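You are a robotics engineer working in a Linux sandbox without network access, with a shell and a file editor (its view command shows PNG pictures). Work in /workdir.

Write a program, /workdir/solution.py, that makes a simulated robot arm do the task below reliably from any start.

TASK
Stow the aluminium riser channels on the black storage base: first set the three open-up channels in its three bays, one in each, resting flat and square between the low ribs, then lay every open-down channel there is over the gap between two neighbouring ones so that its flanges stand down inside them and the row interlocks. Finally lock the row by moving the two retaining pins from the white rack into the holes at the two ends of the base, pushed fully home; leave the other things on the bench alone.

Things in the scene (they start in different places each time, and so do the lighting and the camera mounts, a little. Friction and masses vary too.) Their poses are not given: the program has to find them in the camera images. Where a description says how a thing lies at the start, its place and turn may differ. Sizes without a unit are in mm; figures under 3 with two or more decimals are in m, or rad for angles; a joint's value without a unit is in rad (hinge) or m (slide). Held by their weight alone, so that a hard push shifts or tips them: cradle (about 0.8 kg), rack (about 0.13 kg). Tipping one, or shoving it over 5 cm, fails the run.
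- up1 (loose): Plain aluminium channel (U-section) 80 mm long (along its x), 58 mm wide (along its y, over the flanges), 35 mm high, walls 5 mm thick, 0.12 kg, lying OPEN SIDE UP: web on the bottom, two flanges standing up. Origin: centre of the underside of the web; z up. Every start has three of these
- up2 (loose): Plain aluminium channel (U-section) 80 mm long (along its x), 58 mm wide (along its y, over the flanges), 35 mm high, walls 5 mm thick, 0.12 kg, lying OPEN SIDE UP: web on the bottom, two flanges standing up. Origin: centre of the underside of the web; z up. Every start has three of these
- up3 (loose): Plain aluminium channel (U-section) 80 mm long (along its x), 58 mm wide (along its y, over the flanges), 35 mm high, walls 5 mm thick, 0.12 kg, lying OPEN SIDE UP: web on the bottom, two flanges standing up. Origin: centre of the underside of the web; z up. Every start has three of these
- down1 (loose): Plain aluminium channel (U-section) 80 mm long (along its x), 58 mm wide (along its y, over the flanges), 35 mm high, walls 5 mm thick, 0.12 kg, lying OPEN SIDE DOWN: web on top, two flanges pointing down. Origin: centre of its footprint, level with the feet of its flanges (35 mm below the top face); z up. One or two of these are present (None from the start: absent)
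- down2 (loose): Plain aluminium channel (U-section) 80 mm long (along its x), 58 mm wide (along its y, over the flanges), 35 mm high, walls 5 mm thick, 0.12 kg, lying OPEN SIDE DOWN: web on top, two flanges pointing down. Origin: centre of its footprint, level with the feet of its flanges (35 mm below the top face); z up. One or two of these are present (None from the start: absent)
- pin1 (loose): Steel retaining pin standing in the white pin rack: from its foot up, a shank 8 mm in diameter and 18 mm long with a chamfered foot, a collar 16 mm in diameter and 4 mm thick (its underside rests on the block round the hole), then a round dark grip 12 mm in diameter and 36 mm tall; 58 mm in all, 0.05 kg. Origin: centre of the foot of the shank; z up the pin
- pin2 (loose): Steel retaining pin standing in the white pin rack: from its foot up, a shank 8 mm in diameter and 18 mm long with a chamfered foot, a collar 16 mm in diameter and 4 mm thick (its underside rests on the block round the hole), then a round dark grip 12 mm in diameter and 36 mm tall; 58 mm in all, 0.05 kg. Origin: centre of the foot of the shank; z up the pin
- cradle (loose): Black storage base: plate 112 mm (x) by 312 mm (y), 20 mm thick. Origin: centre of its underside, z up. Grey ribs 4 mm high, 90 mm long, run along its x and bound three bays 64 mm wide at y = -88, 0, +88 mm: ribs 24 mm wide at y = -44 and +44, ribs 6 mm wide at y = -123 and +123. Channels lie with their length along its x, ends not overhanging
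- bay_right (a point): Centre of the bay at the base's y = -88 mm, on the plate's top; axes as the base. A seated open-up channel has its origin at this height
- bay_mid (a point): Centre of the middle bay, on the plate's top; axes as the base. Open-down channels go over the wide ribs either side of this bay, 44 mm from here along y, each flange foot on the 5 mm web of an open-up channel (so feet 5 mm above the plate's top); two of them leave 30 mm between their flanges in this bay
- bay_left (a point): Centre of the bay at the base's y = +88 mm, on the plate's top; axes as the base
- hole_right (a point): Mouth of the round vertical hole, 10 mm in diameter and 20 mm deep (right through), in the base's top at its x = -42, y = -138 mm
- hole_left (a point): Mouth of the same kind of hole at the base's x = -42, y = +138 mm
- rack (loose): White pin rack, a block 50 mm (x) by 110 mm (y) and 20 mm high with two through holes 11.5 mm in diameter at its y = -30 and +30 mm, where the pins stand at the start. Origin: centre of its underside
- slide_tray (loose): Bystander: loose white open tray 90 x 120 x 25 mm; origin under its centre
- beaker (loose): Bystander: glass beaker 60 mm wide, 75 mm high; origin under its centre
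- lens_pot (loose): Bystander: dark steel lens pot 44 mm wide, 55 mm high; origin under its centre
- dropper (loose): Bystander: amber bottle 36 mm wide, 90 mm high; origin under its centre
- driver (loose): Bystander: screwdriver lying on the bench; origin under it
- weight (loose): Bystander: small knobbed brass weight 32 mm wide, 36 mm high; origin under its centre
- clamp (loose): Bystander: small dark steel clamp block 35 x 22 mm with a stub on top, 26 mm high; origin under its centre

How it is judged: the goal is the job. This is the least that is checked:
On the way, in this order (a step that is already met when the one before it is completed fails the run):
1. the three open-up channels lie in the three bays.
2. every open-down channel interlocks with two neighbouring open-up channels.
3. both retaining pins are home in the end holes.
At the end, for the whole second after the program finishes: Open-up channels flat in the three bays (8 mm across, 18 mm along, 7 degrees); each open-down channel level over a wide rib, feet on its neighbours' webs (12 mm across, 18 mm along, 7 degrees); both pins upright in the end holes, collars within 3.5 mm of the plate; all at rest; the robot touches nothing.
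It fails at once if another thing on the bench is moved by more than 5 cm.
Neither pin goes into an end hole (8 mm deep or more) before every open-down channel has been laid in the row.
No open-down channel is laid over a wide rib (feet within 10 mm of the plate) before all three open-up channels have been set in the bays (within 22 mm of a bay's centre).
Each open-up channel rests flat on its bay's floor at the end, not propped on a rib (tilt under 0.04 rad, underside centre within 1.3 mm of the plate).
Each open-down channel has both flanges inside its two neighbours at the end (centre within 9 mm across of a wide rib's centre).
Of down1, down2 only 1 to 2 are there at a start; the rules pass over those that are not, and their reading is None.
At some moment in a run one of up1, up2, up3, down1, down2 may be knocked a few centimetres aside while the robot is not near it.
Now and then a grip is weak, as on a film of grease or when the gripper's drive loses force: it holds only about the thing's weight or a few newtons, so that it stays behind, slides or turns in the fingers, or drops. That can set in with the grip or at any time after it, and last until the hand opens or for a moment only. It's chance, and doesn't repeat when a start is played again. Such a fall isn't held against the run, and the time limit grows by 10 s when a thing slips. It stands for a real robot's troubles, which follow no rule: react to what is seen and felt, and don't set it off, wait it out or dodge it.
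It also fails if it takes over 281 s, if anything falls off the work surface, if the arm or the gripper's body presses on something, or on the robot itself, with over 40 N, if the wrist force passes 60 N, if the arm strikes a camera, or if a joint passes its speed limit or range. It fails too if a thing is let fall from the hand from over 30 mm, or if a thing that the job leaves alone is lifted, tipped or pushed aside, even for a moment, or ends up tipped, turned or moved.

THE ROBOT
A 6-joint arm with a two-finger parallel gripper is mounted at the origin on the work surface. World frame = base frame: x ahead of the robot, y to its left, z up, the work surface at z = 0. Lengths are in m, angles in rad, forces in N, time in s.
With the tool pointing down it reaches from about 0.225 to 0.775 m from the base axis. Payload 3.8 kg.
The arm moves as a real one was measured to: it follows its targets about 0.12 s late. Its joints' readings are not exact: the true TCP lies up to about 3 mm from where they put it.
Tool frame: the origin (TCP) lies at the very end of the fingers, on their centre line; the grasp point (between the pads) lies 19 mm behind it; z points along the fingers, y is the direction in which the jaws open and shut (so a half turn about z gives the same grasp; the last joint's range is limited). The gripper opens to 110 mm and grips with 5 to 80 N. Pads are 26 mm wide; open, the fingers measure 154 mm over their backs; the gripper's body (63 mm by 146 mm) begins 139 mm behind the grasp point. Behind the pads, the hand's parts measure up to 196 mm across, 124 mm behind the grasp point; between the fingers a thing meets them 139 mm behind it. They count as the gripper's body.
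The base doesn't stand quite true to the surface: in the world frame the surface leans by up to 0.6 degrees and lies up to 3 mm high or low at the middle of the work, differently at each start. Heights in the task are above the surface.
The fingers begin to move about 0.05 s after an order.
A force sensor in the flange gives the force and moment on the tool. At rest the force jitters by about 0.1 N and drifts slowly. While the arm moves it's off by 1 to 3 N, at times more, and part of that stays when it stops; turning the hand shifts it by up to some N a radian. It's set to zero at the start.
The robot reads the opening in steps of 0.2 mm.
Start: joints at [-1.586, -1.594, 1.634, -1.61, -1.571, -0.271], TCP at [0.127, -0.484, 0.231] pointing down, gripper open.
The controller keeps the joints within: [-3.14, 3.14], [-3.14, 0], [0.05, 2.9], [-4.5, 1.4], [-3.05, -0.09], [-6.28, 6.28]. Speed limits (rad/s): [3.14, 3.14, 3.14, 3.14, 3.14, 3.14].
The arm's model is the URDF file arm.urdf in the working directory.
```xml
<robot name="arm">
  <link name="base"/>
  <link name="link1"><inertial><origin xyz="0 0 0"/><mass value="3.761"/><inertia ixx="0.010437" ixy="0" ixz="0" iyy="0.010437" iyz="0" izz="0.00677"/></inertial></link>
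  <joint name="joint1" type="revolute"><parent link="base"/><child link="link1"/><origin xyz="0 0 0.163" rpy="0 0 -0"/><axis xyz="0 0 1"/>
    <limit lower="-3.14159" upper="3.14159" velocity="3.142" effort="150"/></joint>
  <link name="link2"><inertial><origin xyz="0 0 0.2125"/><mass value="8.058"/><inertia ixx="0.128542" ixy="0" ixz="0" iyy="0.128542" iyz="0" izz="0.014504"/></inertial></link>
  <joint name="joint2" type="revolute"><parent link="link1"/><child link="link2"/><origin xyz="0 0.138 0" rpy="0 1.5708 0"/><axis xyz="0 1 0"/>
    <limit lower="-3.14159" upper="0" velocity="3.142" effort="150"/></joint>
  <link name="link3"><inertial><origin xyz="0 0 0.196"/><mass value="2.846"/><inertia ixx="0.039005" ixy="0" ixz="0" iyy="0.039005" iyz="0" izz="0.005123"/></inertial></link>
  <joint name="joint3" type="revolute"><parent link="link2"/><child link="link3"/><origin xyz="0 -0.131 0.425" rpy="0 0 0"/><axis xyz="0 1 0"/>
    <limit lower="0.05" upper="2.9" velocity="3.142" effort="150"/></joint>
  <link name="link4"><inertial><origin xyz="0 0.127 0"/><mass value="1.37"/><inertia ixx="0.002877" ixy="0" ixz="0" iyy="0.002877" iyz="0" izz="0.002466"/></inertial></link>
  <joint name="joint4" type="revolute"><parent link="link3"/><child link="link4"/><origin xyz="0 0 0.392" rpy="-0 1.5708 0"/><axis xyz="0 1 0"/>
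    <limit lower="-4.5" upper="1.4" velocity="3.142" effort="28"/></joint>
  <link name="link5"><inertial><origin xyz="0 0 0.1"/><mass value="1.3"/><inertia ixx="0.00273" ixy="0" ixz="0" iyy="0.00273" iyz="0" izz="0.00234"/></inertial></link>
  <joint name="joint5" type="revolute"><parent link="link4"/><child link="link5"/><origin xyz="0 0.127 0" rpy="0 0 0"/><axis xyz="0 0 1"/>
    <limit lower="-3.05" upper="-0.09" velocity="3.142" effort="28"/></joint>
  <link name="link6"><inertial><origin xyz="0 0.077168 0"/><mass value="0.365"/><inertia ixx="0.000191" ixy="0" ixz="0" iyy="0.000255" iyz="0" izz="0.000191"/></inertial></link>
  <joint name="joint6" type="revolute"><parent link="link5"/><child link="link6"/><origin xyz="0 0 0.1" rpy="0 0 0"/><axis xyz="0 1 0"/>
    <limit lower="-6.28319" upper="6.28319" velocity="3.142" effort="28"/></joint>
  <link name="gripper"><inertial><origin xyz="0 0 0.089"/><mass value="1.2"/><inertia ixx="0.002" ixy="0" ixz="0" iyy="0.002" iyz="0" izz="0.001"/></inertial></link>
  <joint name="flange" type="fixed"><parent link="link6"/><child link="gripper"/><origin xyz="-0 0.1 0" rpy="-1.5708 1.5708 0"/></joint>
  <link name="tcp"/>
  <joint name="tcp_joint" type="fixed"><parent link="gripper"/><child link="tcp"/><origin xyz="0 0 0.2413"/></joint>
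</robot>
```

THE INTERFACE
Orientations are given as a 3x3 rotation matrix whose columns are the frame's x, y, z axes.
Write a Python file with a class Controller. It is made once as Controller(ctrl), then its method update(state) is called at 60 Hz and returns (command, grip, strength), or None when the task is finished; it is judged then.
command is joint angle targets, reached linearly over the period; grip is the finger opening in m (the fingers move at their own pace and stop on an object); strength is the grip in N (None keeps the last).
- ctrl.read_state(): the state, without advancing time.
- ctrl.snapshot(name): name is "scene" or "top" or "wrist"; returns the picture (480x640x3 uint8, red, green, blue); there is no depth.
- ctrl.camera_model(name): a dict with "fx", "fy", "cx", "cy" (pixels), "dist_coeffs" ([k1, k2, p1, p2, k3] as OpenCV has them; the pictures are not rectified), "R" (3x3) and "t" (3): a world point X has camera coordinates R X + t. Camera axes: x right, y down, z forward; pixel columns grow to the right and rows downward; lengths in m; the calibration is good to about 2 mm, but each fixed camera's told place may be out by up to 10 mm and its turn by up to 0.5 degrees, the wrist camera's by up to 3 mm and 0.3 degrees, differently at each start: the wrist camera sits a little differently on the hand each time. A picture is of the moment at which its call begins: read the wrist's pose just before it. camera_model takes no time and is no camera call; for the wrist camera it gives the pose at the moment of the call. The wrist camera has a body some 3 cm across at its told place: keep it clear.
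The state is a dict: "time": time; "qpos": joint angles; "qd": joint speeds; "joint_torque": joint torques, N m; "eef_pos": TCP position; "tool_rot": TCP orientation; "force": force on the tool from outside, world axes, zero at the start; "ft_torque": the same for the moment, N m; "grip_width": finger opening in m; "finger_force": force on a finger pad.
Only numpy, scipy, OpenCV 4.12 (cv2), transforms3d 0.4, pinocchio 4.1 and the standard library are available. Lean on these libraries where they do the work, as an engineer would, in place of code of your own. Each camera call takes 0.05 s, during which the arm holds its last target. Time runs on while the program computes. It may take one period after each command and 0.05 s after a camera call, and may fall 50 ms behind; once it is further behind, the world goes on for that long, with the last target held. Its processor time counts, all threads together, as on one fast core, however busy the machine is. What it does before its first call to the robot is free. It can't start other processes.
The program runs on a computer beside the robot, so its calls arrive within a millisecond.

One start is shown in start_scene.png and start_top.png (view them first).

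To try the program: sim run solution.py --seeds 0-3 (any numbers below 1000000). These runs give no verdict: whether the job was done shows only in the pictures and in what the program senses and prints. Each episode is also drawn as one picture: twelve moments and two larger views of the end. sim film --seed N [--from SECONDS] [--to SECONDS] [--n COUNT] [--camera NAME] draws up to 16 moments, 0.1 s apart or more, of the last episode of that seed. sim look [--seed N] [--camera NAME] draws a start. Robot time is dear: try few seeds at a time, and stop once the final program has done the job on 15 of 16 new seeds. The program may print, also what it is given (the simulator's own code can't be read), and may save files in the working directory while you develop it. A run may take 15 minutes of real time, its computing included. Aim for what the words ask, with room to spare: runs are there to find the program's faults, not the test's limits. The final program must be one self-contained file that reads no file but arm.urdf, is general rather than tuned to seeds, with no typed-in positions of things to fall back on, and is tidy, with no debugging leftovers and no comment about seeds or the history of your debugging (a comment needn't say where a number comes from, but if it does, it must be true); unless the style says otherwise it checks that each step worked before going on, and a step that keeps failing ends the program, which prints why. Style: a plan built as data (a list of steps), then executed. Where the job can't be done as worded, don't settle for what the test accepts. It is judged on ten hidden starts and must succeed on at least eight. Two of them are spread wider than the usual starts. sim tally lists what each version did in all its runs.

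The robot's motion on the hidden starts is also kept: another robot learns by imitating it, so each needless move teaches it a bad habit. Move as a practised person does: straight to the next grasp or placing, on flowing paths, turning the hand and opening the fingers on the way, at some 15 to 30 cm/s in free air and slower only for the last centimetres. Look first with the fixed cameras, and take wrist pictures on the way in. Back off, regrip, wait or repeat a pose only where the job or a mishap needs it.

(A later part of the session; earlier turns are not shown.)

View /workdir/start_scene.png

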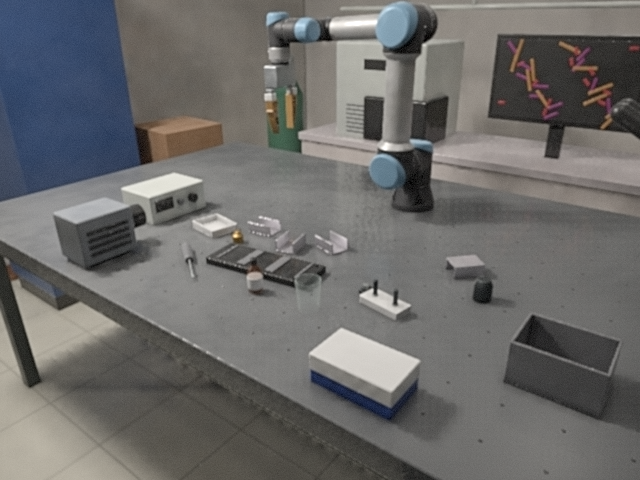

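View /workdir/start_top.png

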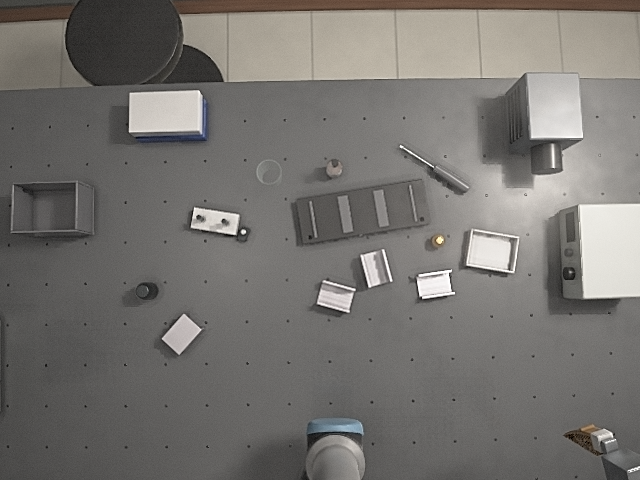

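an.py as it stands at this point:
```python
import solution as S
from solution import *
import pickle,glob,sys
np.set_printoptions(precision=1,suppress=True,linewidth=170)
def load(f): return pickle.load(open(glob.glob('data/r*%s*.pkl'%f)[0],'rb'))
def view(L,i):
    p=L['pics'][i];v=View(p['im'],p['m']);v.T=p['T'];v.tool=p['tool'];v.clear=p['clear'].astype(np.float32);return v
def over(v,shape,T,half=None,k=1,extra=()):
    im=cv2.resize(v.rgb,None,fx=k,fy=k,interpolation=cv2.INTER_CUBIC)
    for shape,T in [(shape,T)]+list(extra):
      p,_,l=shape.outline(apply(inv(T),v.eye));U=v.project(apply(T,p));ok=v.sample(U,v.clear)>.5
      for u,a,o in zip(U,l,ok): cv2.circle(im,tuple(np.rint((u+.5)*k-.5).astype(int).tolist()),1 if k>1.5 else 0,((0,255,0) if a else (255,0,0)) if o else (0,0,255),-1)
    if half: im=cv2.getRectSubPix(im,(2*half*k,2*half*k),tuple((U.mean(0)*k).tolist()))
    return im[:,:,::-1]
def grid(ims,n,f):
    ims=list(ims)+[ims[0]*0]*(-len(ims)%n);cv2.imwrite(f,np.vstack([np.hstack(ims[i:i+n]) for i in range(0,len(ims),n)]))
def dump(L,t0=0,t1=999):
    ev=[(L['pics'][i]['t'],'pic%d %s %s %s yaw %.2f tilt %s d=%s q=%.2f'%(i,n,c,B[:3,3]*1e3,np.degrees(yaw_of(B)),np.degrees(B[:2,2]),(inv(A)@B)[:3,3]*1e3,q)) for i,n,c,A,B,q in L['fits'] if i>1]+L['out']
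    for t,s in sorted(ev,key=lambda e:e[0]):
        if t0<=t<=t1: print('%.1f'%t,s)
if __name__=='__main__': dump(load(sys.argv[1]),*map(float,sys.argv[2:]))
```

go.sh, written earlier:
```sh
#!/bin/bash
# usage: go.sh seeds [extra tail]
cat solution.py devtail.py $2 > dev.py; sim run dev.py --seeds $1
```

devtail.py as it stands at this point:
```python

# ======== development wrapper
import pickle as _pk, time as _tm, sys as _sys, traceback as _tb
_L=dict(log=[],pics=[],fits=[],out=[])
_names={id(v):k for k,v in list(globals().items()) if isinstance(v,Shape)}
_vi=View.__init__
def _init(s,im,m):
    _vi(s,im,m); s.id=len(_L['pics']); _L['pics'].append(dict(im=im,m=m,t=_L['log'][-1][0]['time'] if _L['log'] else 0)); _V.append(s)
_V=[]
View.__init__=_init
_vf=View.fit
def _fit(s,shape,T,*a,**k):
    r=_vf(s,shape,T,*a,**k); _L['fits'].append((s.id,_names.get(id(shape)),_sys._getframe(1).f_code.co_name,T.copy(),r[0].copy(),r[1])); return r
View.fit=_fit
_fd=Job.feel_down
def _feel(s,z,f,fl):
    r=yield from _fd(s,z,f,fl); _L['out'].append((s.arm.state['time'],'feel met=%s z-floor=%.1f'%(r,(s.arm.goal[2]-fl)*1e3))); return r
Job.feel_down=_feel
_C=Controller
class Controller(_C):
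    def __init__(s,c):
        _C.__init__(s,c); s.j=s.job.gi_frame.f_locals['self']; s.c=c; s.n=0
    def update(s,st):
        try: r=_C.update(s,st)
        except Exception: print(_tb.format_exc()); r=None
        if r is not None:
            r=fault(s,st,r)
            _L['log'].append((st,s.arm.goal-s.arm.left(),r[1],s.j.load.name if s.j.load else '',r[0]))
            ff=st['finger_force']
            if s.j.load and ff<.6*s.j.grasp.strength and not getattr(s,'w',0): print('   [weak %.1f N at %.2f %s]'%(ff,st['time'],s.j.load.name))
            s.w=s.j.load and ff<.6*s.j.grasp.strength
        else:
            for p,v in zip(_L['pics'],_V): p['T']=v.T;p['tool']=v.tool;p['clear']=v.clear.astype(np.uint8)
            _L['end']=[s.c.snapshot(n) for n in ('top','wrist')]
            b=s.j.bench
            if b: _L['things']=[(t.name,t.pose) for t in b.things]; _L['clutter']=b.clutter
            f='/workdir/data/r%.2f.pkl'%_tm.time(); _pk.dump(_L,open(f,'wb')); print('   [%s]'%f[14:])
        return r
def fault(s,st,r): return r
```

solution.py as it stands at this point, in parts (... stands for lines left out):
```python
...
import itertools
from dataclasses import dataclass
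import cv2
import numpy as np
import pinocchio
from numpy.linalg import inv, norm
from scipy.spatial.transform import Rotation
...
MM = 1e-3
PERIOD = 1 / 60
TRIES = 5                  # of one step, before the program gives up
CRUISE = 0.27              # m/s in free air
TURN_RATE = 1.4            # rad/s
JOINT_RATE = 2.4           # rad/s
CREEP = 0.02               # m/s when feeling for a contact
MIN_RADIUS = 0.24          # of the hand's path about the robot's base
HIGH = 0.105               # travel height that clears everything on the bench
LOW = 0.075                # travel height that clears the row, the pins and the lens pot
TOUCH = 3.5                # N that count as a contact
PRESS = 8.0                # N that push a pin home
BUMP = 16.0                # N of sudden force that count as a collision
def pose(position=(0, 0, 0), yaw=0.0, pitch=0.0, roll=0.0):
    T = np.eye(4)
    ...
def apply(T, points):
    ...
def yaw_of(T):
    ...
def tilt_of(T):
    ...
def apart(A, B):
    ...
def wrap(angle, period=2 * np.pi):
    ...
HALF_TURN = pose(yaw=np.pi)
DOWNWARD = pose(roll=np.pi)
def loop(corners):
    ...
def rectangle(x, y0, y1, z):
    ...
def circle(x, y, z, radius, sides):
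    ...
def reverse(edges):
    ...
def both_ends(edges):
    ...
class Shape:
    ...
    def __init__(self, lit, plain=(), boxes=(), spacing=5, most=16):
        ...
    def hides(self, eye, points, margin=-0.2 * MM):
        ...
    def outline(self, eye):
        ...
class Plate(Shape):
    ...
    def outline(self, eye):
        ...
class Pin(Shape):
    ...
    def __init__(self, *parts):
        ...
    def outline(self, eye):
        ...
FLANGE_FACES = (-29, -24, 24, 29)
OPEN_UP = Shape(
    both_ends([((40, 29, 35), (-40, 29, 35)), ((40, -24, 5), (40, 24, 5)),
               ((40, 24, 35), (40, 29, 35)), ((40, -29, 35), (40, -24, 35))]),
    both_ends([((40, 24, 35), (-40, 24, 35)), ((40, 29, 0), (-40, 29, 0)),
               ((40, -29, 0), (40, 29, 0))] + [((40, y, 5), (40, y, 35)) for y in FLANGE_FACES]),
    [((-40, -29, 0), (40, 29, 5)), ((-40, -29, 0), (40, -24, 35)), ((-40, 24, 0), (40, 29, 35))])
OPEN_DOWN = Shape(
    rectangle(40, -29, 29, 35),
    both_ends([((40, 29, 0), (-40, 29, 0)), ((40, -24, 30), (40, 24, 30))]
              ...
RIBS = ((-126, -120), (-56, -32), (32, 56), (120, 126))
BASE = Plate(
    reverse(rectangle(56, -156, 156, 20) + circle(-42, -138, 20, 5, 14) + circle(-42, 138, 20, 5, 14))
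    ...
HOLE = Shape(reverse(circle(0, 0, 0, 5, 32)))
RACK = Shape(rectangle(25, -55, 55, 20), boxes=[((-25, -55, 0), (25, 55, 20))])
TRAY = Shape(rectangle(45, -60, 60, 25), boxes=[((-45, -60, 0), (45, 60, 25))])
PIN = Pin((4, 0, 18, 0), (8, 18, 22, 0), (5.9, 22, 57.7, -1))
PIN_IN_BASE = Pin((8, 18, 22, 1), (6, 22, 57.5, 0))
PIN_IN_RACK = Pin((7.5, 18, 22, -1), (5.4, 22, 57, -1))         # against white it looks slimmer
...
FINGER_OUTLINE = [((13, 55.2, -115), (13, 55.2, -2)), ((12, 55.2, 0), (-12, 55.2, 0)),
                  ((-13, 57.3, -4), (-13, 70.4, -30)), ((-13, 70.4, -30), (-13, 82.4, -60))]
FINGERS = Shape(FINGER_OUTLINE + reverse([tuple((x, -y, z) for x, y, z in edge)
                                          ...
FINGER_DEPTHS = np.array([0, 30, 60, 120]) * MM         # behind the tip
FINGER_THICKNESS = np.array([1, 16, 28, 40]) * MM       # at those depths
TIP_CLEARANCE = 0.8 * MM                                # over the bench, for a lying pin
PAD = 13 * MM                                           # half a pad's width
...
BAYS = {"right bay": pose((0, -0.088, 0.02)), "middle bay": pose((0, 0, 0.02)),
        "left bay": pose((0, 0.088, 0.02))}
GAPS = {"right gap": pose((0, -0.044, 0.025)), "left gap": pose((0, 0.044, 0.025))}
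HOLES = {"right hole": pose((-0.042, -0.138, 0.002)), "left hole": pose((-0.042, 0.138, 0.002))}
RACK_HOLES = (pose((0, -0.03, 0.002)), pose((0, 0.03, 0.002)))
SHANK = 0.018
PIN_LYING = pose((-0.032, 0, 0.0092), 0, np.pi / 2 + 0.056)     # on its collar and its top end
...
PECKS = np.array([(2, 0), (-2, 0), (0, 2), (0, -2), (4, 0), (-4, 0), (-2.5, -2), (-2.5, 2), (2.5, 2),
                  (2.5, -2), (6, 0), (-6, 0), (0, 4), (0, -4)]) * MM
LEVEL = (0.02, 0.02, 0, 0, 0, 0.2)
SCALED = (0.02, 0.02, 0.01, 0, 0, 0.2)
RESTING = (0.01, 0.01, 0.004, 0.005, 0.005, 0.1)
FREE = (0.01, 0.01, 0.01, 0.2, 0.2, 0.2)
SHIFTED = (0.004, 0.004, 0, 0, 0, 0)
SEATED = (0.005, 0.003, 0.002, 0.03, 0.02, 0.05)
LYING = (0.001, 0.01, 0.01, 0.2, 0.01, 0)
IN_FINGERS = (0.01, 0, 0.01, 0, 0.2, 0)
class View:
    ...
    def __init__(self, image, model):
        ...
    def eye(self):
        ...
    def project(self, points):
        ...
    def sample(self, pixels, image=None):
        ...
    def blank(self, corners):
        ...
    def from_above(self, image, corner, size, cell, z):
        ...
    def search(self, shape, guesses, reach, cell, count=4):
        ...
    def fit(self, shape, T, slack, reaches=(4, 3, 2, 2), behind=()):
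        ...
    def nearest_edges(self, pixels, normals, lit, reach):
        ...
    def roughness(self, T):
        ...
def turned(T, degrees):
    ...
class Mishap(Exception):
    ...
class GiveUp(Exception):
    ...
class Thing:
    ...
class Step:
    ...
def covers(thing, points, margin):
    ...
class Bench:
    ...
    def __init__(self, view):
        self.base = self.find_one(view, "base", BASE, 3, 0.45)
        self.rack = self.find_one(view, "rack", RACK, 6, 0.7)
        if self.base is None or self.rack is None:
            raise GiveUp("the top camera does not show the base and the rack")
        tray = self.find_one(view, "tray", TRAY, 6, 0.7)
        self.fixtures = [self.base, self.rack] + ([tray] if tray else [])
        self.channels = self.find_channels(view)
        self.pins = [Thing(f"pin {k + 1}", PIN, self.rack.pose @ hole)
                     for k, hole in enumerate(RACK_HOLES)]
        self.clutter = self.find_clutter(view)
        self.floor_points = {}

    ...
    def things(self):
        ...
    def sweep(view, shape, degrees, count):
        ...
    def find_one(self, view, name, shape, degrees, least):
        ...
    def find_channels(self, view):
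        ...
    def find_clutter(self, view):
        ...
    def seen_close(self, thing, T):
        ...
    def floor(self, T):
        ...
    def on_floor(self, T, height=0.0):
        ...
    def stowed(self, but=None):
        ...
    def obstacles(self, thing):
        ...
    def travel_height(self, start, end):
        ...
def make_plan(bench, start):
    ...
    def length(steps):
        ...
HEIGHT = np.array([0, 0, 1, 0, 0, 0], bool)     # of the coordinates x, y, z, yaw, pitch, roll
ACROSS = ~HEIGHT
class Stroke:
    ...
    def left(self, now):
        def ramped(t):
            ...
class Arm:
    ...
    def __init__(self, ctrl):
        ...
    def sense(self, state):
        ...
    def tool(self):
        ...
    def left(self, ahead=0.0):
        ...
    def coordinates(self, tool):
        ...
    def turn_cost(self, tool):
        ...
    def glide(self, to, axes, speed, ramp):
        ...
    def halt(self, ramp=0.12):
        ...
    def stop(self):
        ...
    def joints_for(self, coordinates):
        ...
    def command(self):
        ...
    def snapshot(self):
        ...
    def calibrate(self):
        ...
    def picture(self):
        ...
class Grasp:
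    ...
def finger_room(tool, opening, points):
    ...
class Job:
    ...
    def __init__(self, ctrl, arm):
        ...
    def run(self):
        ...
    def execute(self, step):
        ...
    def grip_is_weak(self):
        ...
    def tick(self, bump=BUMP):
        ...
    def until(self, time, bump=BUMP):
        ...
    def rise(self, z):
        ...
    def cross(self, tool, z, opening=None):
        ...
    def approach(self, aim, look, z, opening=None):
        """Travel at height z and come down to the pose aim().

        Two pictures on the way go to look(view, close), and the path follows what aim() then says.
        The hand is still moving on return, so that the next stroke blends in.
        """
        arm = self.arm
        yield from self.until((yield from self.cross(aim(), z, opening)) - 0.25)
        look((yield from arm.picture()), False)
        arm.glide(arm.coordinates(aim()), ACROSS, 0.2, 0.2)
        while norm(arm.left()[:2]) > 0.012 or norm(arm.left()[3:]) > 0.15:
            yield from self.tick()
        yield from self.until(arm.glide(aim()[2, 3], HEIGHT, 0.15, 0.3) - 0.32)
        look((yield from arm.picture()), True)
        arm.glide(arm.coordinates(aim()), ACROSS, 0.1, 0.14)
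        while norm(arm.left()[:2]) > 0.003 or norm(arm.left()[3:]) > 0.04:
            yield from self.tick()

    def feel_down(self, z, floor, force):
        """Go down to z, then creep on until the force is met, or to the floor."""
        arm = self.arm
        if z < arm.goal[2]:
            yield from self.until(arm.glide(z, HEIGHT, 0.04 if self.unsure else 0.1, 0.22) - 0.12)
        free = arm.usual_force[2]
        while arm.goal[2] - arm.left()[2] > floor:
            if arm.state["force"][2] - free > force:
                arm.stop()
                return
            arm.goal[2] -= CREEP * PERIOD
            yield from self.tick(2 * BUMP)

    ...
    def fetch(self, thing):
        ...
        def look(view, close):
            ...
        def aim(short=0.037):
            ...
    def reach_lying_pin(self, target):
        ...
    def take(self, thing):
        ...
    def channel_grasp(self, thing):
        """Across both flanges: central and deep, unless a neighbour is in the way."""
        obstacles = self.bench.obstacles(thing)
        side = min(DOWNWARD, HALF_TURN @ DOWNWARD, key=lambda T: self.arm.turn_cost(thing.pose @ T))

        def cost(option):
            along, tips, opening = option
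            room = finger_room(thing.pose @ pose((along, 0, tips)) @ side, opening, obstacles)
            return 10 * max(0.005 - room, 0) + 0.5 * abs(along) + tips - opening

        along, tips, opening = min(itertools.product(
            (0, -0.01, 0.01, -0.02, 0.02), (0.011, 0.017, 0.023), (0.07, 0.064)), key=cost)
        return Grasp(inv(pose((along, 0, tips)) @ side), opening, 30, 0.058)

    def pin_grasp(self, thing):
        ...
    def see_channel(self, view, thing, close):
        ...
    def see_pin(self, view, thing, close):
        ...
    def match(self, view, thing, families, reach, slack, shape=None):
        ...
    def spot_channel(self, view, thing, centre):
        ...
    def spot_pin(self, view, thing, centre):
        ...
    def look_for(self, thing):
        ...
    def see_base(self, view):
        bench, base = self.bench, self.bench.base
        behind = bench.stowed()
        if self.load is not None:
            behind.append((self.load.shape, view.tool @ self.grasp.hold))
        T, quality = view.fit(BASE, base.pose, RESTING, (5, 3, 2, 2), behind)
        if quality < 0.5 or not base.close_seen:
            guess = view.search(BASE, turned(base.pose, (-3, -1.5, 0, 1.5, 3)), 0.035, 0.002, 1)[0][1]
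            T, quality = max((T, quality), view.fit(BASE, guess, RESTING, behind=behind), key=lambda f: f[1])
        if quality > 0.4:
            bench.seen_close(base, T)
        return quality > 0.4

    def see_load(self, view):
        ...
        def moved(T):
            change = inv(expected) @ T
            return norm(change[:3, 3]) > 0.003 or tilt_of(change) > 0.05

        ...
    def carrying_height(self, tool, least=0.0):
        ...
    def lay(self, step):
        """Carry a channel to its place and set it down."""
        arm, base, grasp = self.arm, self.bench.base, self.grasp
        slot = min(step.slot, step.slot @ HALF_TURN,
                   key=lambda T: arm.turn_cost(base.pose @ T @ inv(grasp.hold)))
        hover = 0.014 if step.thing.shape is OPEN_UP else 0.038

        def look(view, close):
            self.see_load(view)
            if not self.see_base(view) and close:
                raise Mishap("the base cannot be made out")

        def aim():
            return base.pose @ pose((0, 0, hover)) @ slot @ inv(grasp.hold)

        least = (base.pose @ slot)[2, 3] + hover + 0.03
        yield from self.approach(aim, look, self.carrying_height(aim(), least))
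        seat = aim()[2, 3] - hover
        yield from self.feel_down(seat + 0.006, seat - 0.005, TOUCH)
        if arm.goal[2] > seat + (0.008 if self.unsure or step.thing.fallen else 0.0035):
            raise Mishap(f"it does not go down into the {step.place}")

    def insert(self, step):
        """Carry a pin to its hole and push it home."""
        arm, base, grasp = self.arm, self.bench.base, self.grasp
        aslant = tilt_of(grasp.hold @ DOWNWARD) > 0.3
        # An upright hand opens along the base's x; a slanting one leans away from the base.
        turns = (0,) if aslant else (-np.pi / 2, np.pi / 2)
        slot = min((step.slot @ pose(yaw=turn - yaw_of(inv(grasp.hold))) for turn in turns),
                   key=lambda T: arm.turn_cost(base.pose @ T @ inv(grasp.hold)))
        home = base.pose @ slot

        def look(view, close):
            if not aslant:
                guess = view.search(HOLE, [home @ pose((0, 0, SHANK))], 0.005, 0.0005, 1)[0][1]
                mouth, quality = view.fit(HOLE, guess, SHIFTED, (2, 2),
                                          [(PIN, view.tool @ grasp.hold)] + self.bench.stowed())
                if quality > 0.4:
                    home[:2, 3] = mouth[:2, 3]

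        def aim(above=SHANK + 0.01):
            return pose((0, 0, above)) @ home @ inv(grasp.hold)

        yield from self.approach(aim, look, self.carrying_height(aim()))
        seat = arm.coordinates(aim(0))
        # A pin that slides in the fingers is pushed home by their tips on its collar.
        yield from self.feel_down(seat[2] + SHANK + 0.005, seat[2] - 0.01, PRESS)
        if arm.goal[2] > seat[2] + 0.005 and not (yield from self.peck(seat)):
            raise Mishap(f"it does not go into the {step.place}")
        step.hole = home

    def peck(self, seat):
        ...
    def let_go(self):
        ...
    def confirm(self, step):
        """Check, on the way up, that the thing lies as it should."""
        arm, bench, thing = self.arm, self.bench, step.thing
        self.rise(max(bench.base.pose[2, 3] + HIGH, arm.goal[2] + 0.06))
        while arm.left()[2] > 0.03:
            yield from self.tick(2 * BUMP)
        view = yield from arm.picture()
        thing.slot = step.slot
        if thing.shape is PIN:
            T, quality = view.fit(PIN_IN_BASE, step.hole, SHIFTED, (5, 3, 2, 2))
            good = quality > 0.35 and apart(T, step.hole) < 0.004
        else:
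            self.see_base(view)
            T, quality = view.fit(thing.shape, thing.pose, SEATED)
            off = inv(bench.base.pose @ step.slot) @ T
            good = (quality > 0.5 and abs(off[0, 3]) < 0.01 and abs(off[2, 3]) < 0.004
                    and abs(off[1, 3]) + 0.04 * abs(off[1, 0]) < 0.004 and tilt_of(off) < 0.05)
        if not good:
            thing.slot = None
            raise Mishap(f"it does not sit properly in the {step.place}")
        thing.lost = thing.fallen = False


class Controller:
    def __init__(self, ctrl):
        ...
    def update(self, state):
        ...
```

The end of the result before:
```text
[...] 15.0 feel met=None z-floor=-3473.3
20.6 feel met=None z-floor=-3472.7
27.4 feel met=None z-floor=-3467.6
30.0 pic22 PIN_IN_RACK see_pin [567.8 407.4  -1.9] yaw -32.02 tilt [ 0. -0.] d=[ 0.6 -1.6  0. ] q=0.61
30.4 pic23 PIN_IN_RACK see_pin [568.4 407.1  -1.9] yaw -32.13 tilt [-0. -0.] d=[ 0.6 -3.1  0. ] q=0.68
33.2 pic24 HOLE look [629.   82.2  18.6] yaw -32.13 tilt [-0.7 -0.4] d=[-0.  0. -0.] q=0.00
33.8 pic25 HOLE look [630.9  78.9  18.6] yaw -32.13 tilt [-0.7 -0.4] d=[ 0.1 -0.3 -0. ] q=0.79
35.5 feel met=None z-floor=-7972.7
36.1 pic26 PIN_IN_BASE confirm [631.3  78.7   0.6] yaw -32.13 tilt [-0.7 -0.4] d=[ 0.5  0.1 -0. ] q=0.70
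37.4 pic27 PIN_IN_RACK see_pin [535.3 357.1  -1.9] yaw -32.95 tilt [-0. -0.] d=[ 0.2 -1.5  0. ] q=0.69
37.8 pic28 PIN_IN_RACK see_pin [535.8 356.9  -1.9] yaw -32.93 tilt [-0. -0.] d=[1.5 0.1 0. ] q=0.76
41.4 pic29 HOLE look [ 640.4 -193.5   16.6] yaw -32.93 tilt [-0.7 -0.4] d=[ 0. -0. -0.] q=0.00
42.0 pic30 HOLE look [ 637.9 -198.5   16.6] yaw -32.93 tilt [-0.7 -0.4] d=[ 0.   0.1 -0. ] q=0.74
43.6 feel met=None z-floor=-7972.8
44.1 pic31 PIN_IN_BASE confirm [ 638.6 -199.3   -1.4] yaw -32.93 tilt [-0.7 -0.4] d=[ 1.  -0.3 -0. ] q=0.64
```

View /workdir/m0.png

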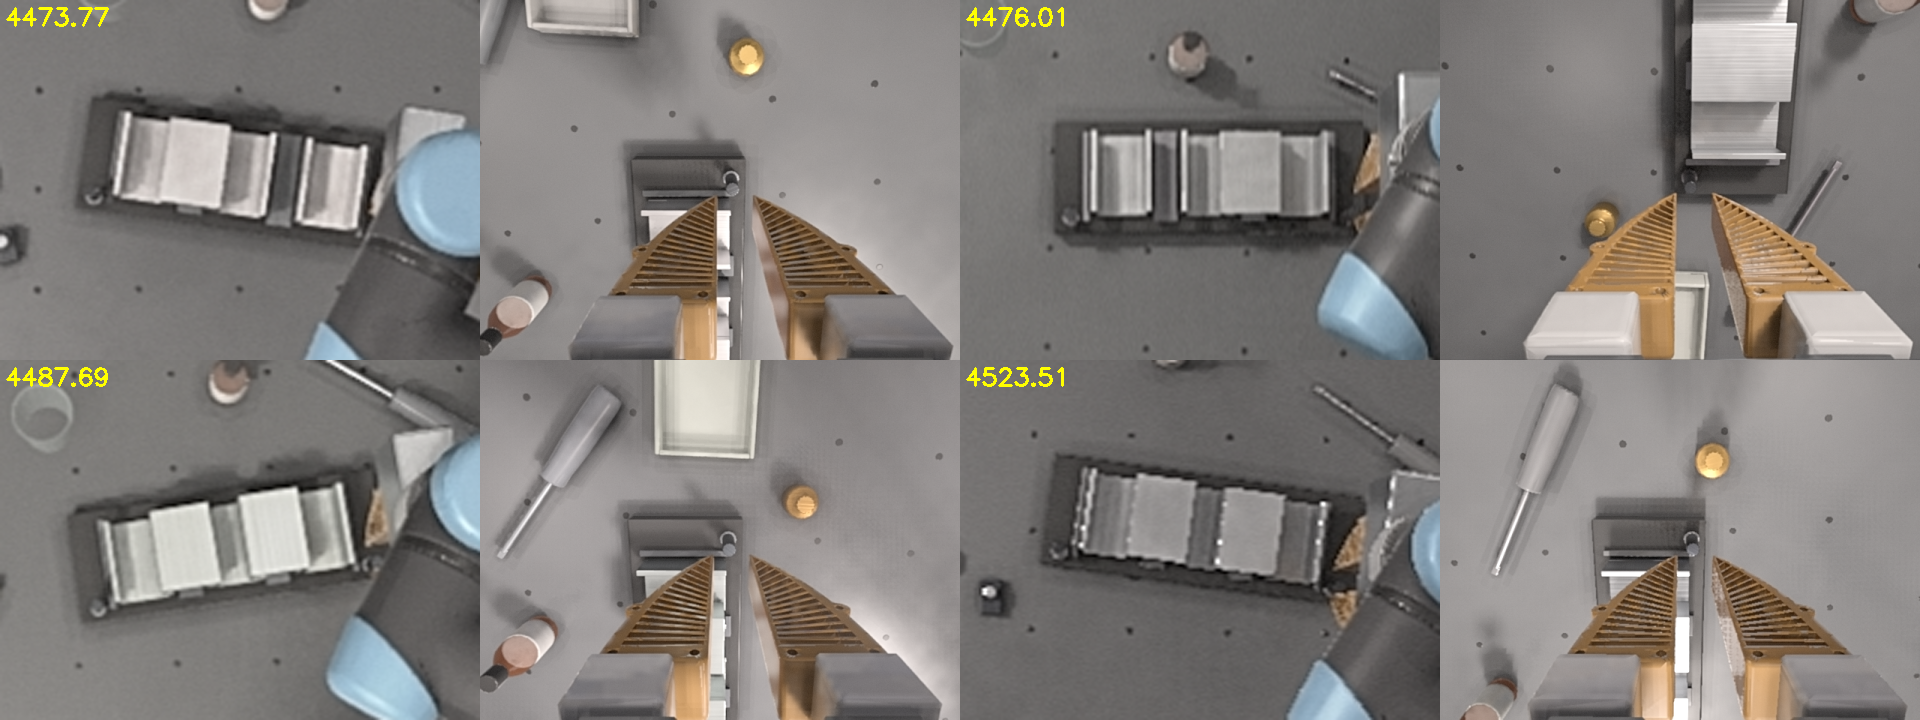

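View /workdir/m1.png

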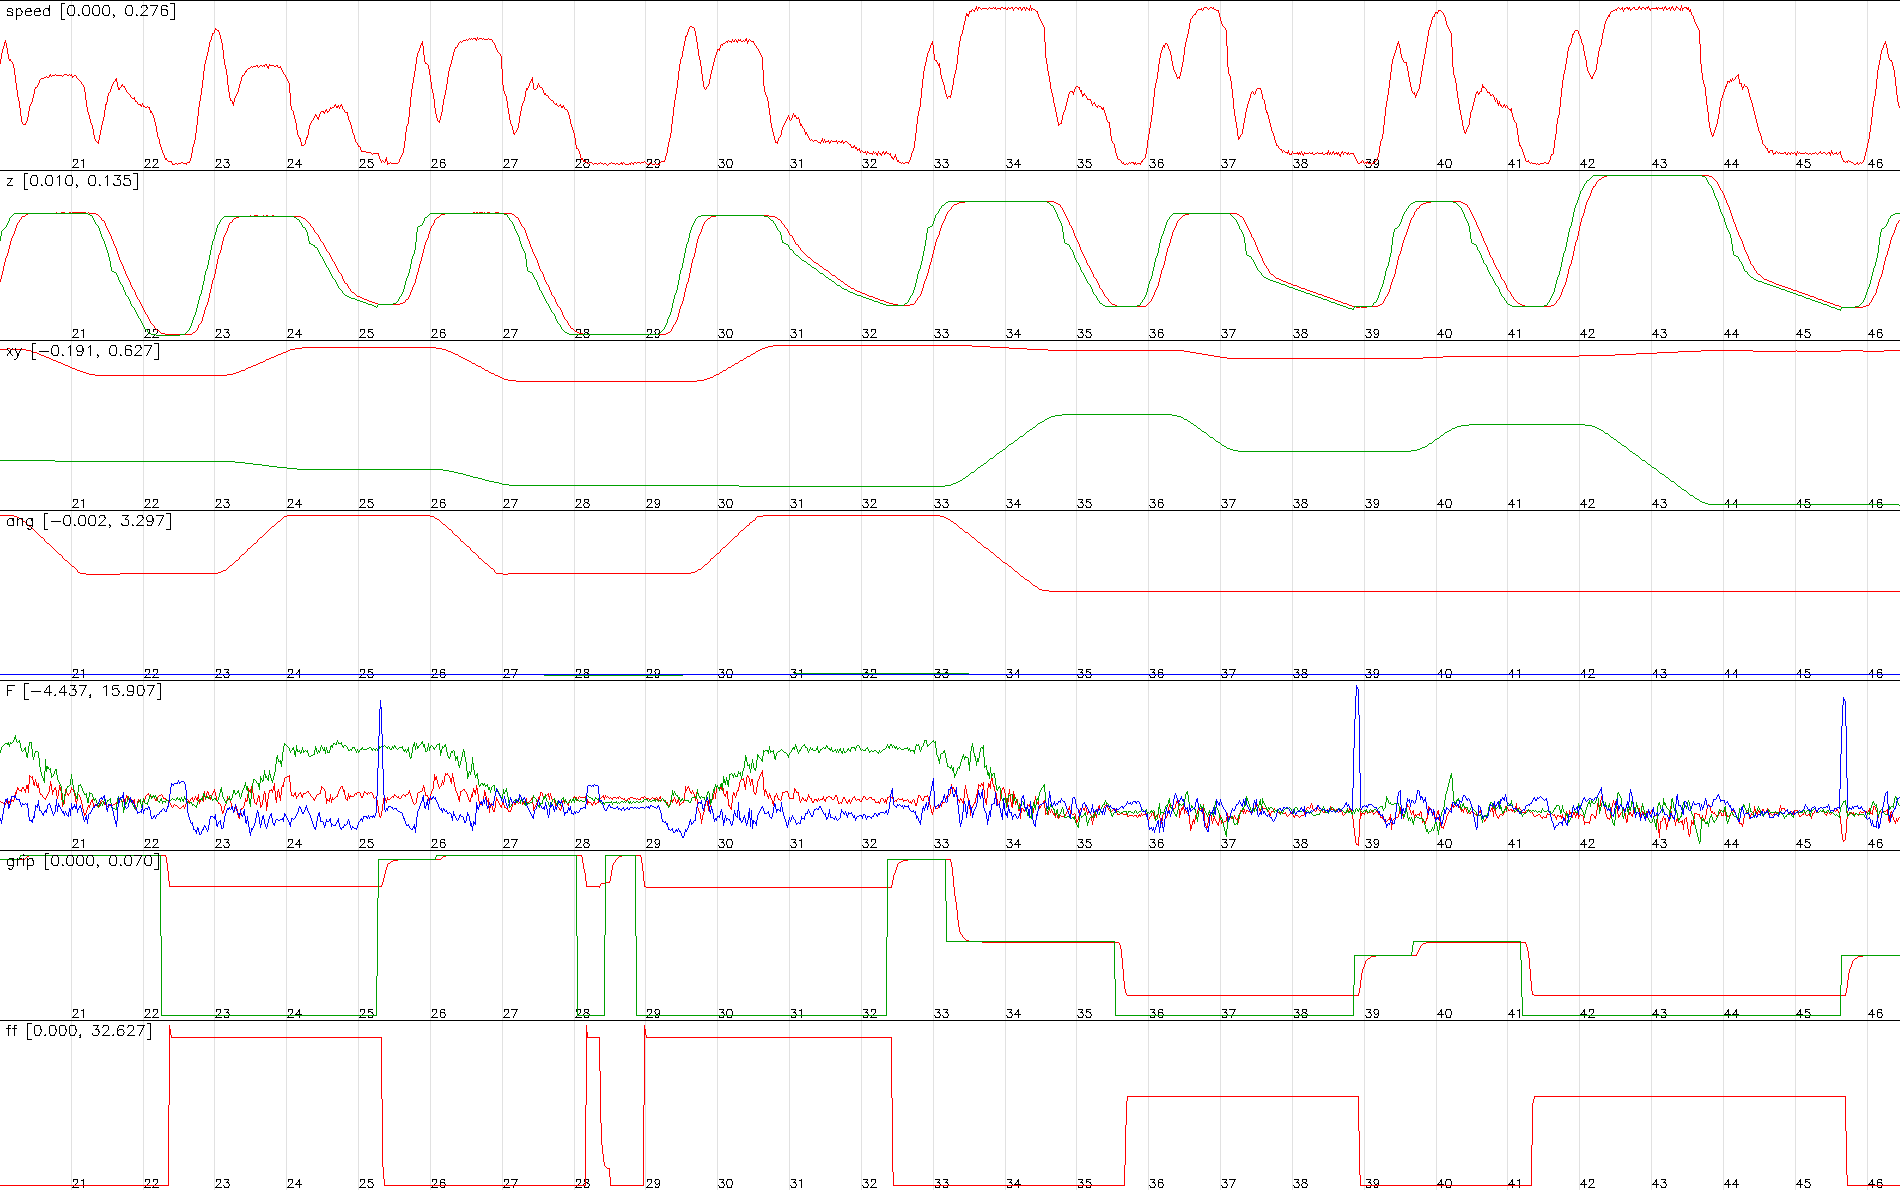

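```bash
cd /workdir; python3 an.py 4487.69 27 34 | cut -c1-140| awk 'NR<12 || /BASE|confirm|feel/'; python3 - <<'E'
from an import *
for f in ('4473.77','4487.69','4523.51','4476.01'):
    L=load(f);B=[x[4] for x in L['fits'] if x[1]=='BASE'][-1]
    print([ (apply(inv(B),x[4][:3,3])*1e3) for x in L['fits'] if x[1]=='HOLE' and x[5]>.4])
L=load('4473.77')
print([(round(l[0]['time'],2),round(l[0]['finger_force'],1)) for l in L['log'][::3] if 16.4<l[0]['time']<19.5])
E
```

```text
27.3 pic23 OPEN_DOWN see_channel [441.2 -91.9  -0.8] yaw 119.58 tilt [ 0.  -0.1] d=[ 0.5 -0.1 -0.5] q=0.90
28.4 feel met=None z-floor=-3489.7
30.5 pic24 OPEN_DOWN see_load [593.1 -94.6  90. ] yaw 176.99 tilt [ 1.4 -0.1] d=[ 1.4 -0.  -1.8] q=0.72
30.5 pic24 BASE see_base [618.1 -51.3  -0.3] yaw 8.81 tilt [ 0.1 -0. ] d=[-1.3  0.5  0.8] q=0.63
30.9 pic25 OPEN_DOWN see_load [623.  -95.2  83.5] yaw -171.40 tilt [1.7 0.2] d=[ 1.8 -0.  -2.5] q=0.78
30.9 pic25 OPEN_DOWN see_load [625.3 -94.8  89.3] yaw -171.39 tilt [24.9  3.7] d=[0.8 0.  3.2] q=0.19
30.9 pic25 OPEN_DOWN see_load [623.3 -95.1  90.5] yaw -171.39 tilt [13.8  2.1] d=[ 2.3 -0.   4.1] q=0.37
30.9 pic25 OPEN_DOWN see_load [623.  -95.2  83.5] yaw -171.40 tilt [1.6 0.2] d=[ 1.7 -0.  -2.6] q=0.77
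30.9 pic25 OPEN_DOWN see_load [628.2 -94.4  90.3] yaw -171.40 tilt [-12.3  -1.9] d=[-4.3 -0.   3.5] q=0.40
30.9 pic25 OPEN_DOWN see_load [629.3 -94.2  95.3] yaw -171.41 tilt [-23.   -3.5] d=[-7.8  0.   6.7] q=0.42
30.9 pic25 OPEN_DOWN see_load [621.9 -95.3  69.8] yaw -171.38 tilt [25.6  3.8] d=[-0.7  0.  -8.7] q=0.24
30.9 pic25 BASE see_base [618.4 -51.9  -0.3] yaw 8.77 tilt [ 0.2 -0. ] d=[ 0.2 -0.6 -0. ] q=0.49
30.9 pic25 BASE see_base [618.4 -51.9  -0.3] yaw 8.76 tilt [ 0.2 -0. ] d=[ 0.2 -0.6 -0. ] q=0.49
32.4 feel met=None z-floor=-3467.1
32.9 pic26 BASE see_base [618.1 -52.4  -0.4] yaw 8.89 tilt [ 0.2 -0. ] d=[-0.4 -0.4 -0.1] q=0.42
32.9 pic26 BASE see_base [606.8 -41.9   0.1] yaw 9.12 tilt [ 0.2 -0. ] d=[ 0.4 -0.1  0.4] q=0.06
32.9 pic26 OPEN_DOWN confirm [626.9 -95.   23.4] yaw 8.88 tilt [-0.2  0.4] d=[ 2.1  0.5 -1.1] q=0.72
[array([-40.4, 140.6,  20. ]), array([-40.8, 140.1,  20. ]), array([ -44.4, -136.3,   20. ]), array([ -45.1, -136.7,   20. ])]
[array([-27.4, 128.6,  19.5]), array([-28. , 128.5,  19.5]), array([ -33.7, -147.9,   19.5]), array([ -34.1, -148.2,   19.5])]
[array([-38.2, 140.2,  20. ]), array([-38.8, 140.1,  20. ]), array([ -42.5, -137. ,   20. ]), array([ -43.3, -136.9,   20. ])]
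[array([-38. , 139. ,  19.9]), array([ -42.9, -138.4,   20. ])]
[(16.44, 30.0), (16.49, 30.0), (16.54, 22.2), (16.59, 10.0), (16.64, 9.1), (16.69, 8.9), (16.74, 8.9), (16.79, 8.9), (16.84, 8.9), (16.89, 30.0), (16.94, 30.0), (16.99, 30.0), (17.04, 30.0), (17.09, 30.0), (17.14, 30.0), (17.19, 30.0), (17.24, 30.0), (17.29, 30.0), (17.34, 30.0), (17.39, 30.0), (17.44, 30.0), (17.49, 30.0), (17.54, 30.0), (17.59, 30.0), (17.64, 30.0), (17.69, 30.0), (17.74, 30.0), (17.79, 30.0), (17.84, 30.0), (17.89, 30.0), (17.94, 30.0), (17.99, 30.0), (18.04, 30.0), (18.09, 30.0), (18.19, 30.0), (18.24, 30.0), (18.29, 30.0), (18.34, 30.0), (18.39, 30.0), (18.44, 30.0), (18.49, 30.0), (18.54, 30.0), (18.59, 30.0), (18.69, 30.0), (18.74, 30.0), (18.79, 30.0), (18.84, 30.0), (18.89, 30.0), (18.94, 30.0), (18.99, 30.0), (19.04, 30.0), (19.09, 30.0), (19.14, 30.0), (19.19, 30.0), (19.24, 30.0), (19.29, 30.0), (19.34, 30.0), (19.39, 30.0), (19.44, 30.0), (19.49, 30.0)]
```

```bash
cd /workdir; cat > ed.py <<'E'
s=open('solution.py').read()
def rep(a,b):
    global s
    assert s.count(a)==1,(s.count(a),a)
    s=s.replace(a,b)
def between(a,b,new):
    global s
    i=s.index(a);j=s.index(b,i);s=s[:i]+new+s[j:]
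def save(): open('solution.py','w').write(s)
E
python3 - <<'E'
from ed import *
between("        yield from self.until((yield from self.cross(aim(), z, opening)) - 0.25)","        look((yield from arm.picture()), True)",'''        arrival = yield from self.cross(aim(), z, opening)
        yield from self.until(arrival - 0.36)
        down = arm.glide(aim()[2, 3], HEIGHT, 0.15, 0.3)
        yield from self.until(arrival - 0.25)
        look((yield from arm.picture()), False)
        target = arm.coordinates(aim())
        arm.glide(target, ACROSS, 0.2, 0.2)
        if norm(arm.left()[:2]) > 0.025 or norm(arm.left()[3:]) > 0.25:     # far off: stay up a moment
            arm.glide(max(z - 0.01, target[2]), HEIGHT, 0.15, 0.3)
            while norm(arm.left()[:2]) > 0.015 or norm(arm.left()[3:]) > 0.15:
                yield from self.tick()
            down = arm.glide(target[2], HEIGHT, 0.15, 0.3)
        yield from self.until(max(down - 0.28, arm.clock + 0.15))
''')
rep("arm.glide(arm.coordinates(aim()), ACROSS, 0.1, 0.14)","arm.glide(arm.coordinates(aim()), True, 0.1, 0.14)")
rep("0.04 if self.unsure else 0.1, 0.22) - 0.12)","0.04 if self.unsure else 0.07, 0.2) - 0.11)")
rep("opening, 30, 0.058)","opening, 22, 0.058)")
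rep("return norm(change[:3, 3]) > 0.003 or tilt_of(change) > 0.05","return abs(change[0, 3]) > 0.004 or abs(change[2, 3]) > 0.005 or tilt_of(change) > 0.06")
rep("if arm.goal[2] > seat + (0.008 if self.unsure or step.thing.fallen else 0.0035):","if arm.goal[2] > seat + 0.009:")
rep("feel_down(seat + 0.006, seat - 0.005, TOUCH)","feel_down(seat + 0.006, seat - 0.006, TOUCH)")
rep('''        if quality > 0.4:
            bench.seen_close(base, T)
        return quality > 0.4
''','''        if quality > (0.3 if base.close_seen and apart(T, base.pose) < 0.004 else 0.45):
            bench.seen_close(base, T)
            for place, slot in HOLES.items():       # the nearer the hand, the truer the measure
                if place not in bench.holes or apart(T @ slot, view.tool) < 0.08:
                    bench.holes[place] = T @ slot
''')
rep("if quality < 0.5 or not base.close_seen:","if quality < 0.4 or not base.close_seen:")
rep('''            if not self.see_base(view) and close:
''','''            self.see_base(view)
            if close and not base.close_seen:
''')
rep("        self.floor_points = {}\n","        self.floor_points = {}      # by thing: where it was seen to stand on the bench\n        self.holes = {}             # by place: the pose of a pin that is home there\n")
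between("        arm, base, grasp = self.arm, self.bench.base, self.grasp\n        aslant","        yield from self.approach(aim, look, self.carrying_height(aim()))",'''        arm, grasp, home = self.arm, self.grasp, self.bench.holes[step.place]
        aslant = tilt_of(grasp.hold @ DOWNWARD) > 0.3
        # An upright hand opens along the base's x; a slanting one leans away from the base.
        hand = min((pose(yaw=turn - yaw_of(inv(grasp.hold))) @ inv(grasp.hold)
                    for turn in ((0,) if aslant else (-np.pi / 2, np.pi / 2))),
                   key=lambda T: arm.turn_cost(home @ T))

        def look(view, close):
            if not aslant:
                guess = view.search(HOLE, [home @ pose((0, 0, SHANK))], 0.007, 0.0005, 1)[0][1]
                mouth, quality = view.fit(HOLE, guess, SHIFTED, (2, 2),
                                          [(PIN, view.tool @ grasp.hold)] + self.bench.stowed())
                if quality > 0.45:
                    home[:2, 3] = mouth[:2, 3]

        def aim(above=SHANK + 0.01):
            return pose((0, 0, above)) @ home @ hand

''')
rep("        step.hole = home\n","")
rep('''            T, quality = view.fit(PIN_IN_BASE, step.hole, SHIFTED, (5, 3, 2, 2))
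            good = quality > 0.35 and apart(T, step.hole) < 0.004''','''            T, quality = view.fit(PIN_IN_BASE, bench.holes[step.place], SHIFTED, (5, 3, 2, 2))
            good = quality > 0.35 and apart(T, bench.holes[step.place]) < 0.004''')
save()
E
python3 - <<'E'
s=open('/workdir/devtail.py').read()
s=s.replace("r=yield from _fd(s,z,f,fl); _L['out'].append((s.arm.state['time'],'feel met=%s z-floor=%.1f'%(r,(s.arm.goal[2]-fl)*1e3))); return r","r=yield from _fd(s,z,f,fl); _L['out'].append((s.arm.state['time'],'feel z-floor=%.1f'%((s.arm.goal[2]-f)*1e3))); return r")
open('/workdir/devtail.py','w').write(s)
E
cat > drop.py <<'E'
_rng=np.random.default_rng(int(_tm.time()*1e3)%2**31); _drop={}
def fault(s,st,r):
    ld=s.j.load
    if ld is not None and WHO in ld.name:
        d=_drop.setdefault(ld.name,dict(t=st['time']+_rng.uniform(.45,1.7),done=False))
        if not d['done'] and st['time']>d['t']:
            if st['time']>d['t']+.1: d['done']=True; print('   [dropped %s at %.1f, %s]'%(ld.name,st['time'],np.round(st['eef_pos'],3)))
            return r[0],s.j.grasp.width+.004,r[2]
    return r
E
(echo "WHO='channel'"; cat drop.py) > dropc.py; (echo "WHO='pin'"; cat drop.py) > dropp.py; time ./go.sh 4-7 dropc.py
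```

```text
seed 4: ran (50.49 s, 0.74 s of it while the program computed)
  peaks (forces smoothed over 0.04 s; joint_speed as a share of its limit): {'wrist_N': 11.78, 'joint_speed': 0.33}
  printed:
       [weak 2.6 N at 4.21 open-up channel 3]
       [dropped open-up channel 3 at 4.2, [ 0.358 -0.255  0.105]]
    4.4 s, open-up channel 3: it slipped out of the fingers.
       [weak 2.9 N at 13.76 open-up channel 1]
       [dropped open-up channel 1 at 13.8, [0.472 0.106 0.088]]
    13.9 s, open-up channel 1: it slipped out of the fingers.
       [weak 2.6 N at 21.79 open-up channel 2]
       [dropped open-up channel 2 at 21.8, [0.561 0.08  0.078]]
    22.0 s, open-up channel 2: it slipped out of the fingers.
       [weak 2.4 N at 30.52 open-down channel 1]
       [dropped open-down channel 1 at 30.6, [0.497 0.2   0.1  ]]
    30.7 s, open-down channel 1: it slipped out of the fingers.
    The row is stowed and locked.
       [r1799224835.48.pkl]
seed 5: ran (43.97 s, 2.02 s of it while the program computed)
  peaks (forces smoothed over 0.04 s; joint_speed as a share of its limit): {'wrist_N': 26.93, 'joint_speed': 0.46}
  printed:
       [weak 3.5 N at 4.98 open-up channel 1]
       [dropped open-up channel 1 at 5.0, [ 0.531 -0.144  0.084]]
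    5.2 s, open-up channel 1: it slipped out of the fingers.
       [weak 3.2 N at 14.57 open-up channel 3]
       [dropped open-up channel 3 at 14.6, [ 0.623 -0.049  0.115]]
    14.7 s, open-up channel 3: it slipped out of the fingers.
       [weak 3.3 N at 24.23 open-up channel 2]
       [dropped open-up channel 2 at 24.3, [0.608 0.089 0.086]]
    24.4 s, open-up channel 2: it slipped out of the fingers.
       [weak 3.1 N at 34.21 open-down channel 2]
       [dropped open-down channel 2 at 34.2, [0.567 0.268 0.115]]
    34.4 s, open-down channel 2: it slipped out of the fingers.
    39.3 s, open-down channel 2: the hand met something.
    39.6 s, open-down channel 2: the hand met something.
    40.7 s, open-down channel 2: the hand met something.
    41.9 s, open-down channel 2: the hand met something.
    Stopped: open-down channel 2 is not in the left gap after 5 tries.
       [r1799224809.91.pkl]
seed 6: ran (60.42 s, 1.63 s of it while the program computed)
  peaks (forces smoothed over 0.04 s; joint_speed as a share of its limit): {'wrist_N': 12.1, 'joint_speed': 0.39}
  printed:
       [weak 3.0 N at 6.42 open-up channel 2]
       [dropped open-up channel 2 at 6.5, [0.6   0.086 0.088]]
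    6.6 s, open-up channel 2: it slipped out of the fingers.
       [weak 2.9 N at 17.82 open-up channel 1]
       [dropped open-up channel 1 at 17.9, [0.581 0.154 0.116]]
    18.0 s, open-up channel 1: it slipped out of the fingers.
    20.1 s, open-up channel 1: the grip feels weak.
       [weak 13.0 N at 20.12 open-up channel 1]
       [weak 11.2 N at 26.69 open-up channel 3]
       [dropped open-up channel 3 at 26.8, [ 0.609 -0.147  0.087]]
    26.9 s, open-up channel 3: it slipped out of the fingers.
       [weak 3.0 N at 35.81 open-down channel 1]
       [dropped open-down channel 1 at 35.8, [ 0.433 -0.251  0.116]]
    36.0 s, open-down channel 1: it slipped out of the fingers.
    The row is stowed and locked.
       [r1799224883.85.pkl]
seed 7: ran (47.77 s, 2.8 s of it while the program computed)
  peaks (forces smoothed over 0.04 s; joint_speed as a share of its limit): {'wrist_N': 16.12, 'joint_speed': 0.49}
  printed:
       [weak 3.0 N at 5.21 open-up channel 3]
       [dropped open-up channel 3 at 5.2, [ 0.585 -0.182  0.113]]
    5.4 s, open-up channel 3: it slipped out of the fingers.
    7.1 s, open-up channel 3: it is not where it was.
       [weak 2.9 N at 15.97 open-up channel 2]
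       [dropped open-up channel 2 at 16.0, [ 0.597 -0.071  0.087]]
    16.1 s, open-up channel 2: it slipped out of the fingers.
       [weak 3.4 N at 25.24 open-up channel 1]
       [dropped open-up channel 1 at 25.3, [0.362 0.267 0.086]]
    25.4 s, open-up channel 1: it slipped out of the fingers.
       [weak 2.9 N at 35.26 open-down channel 1]
       [dropped open-down channel 1 at 35.3, [0.623 0.043 0.105]]
    35.5 s, open-down channel 1: it slipped out of the fingers.
    37.6 s, open-down channel 1: the hand met something.
    37.6 s, open-down channel 1: the hand met something.
    41.8 s, open-down channel 1: the fingers did not close on it.
    45.8 s, open-down channel 1: the fingers did not close on it.
    Stopped: open-down channel 1 is not in the left gap after 5 tries.
       [r1799224826.82.pkl]
seed 4 drawn, picture: /workdir/pics/film_55_4.png
seed 5 drawn, picture: /workdir/pics/film_55_5.png
seed 6 drawn, picture: /workdir/pics/film_55_6.png
seed 7 drawn, picture: /workdir/pics/film_55_7.png
4 run

real	4m42.079s
user	0m0.091s
sys	0m0.028s
```

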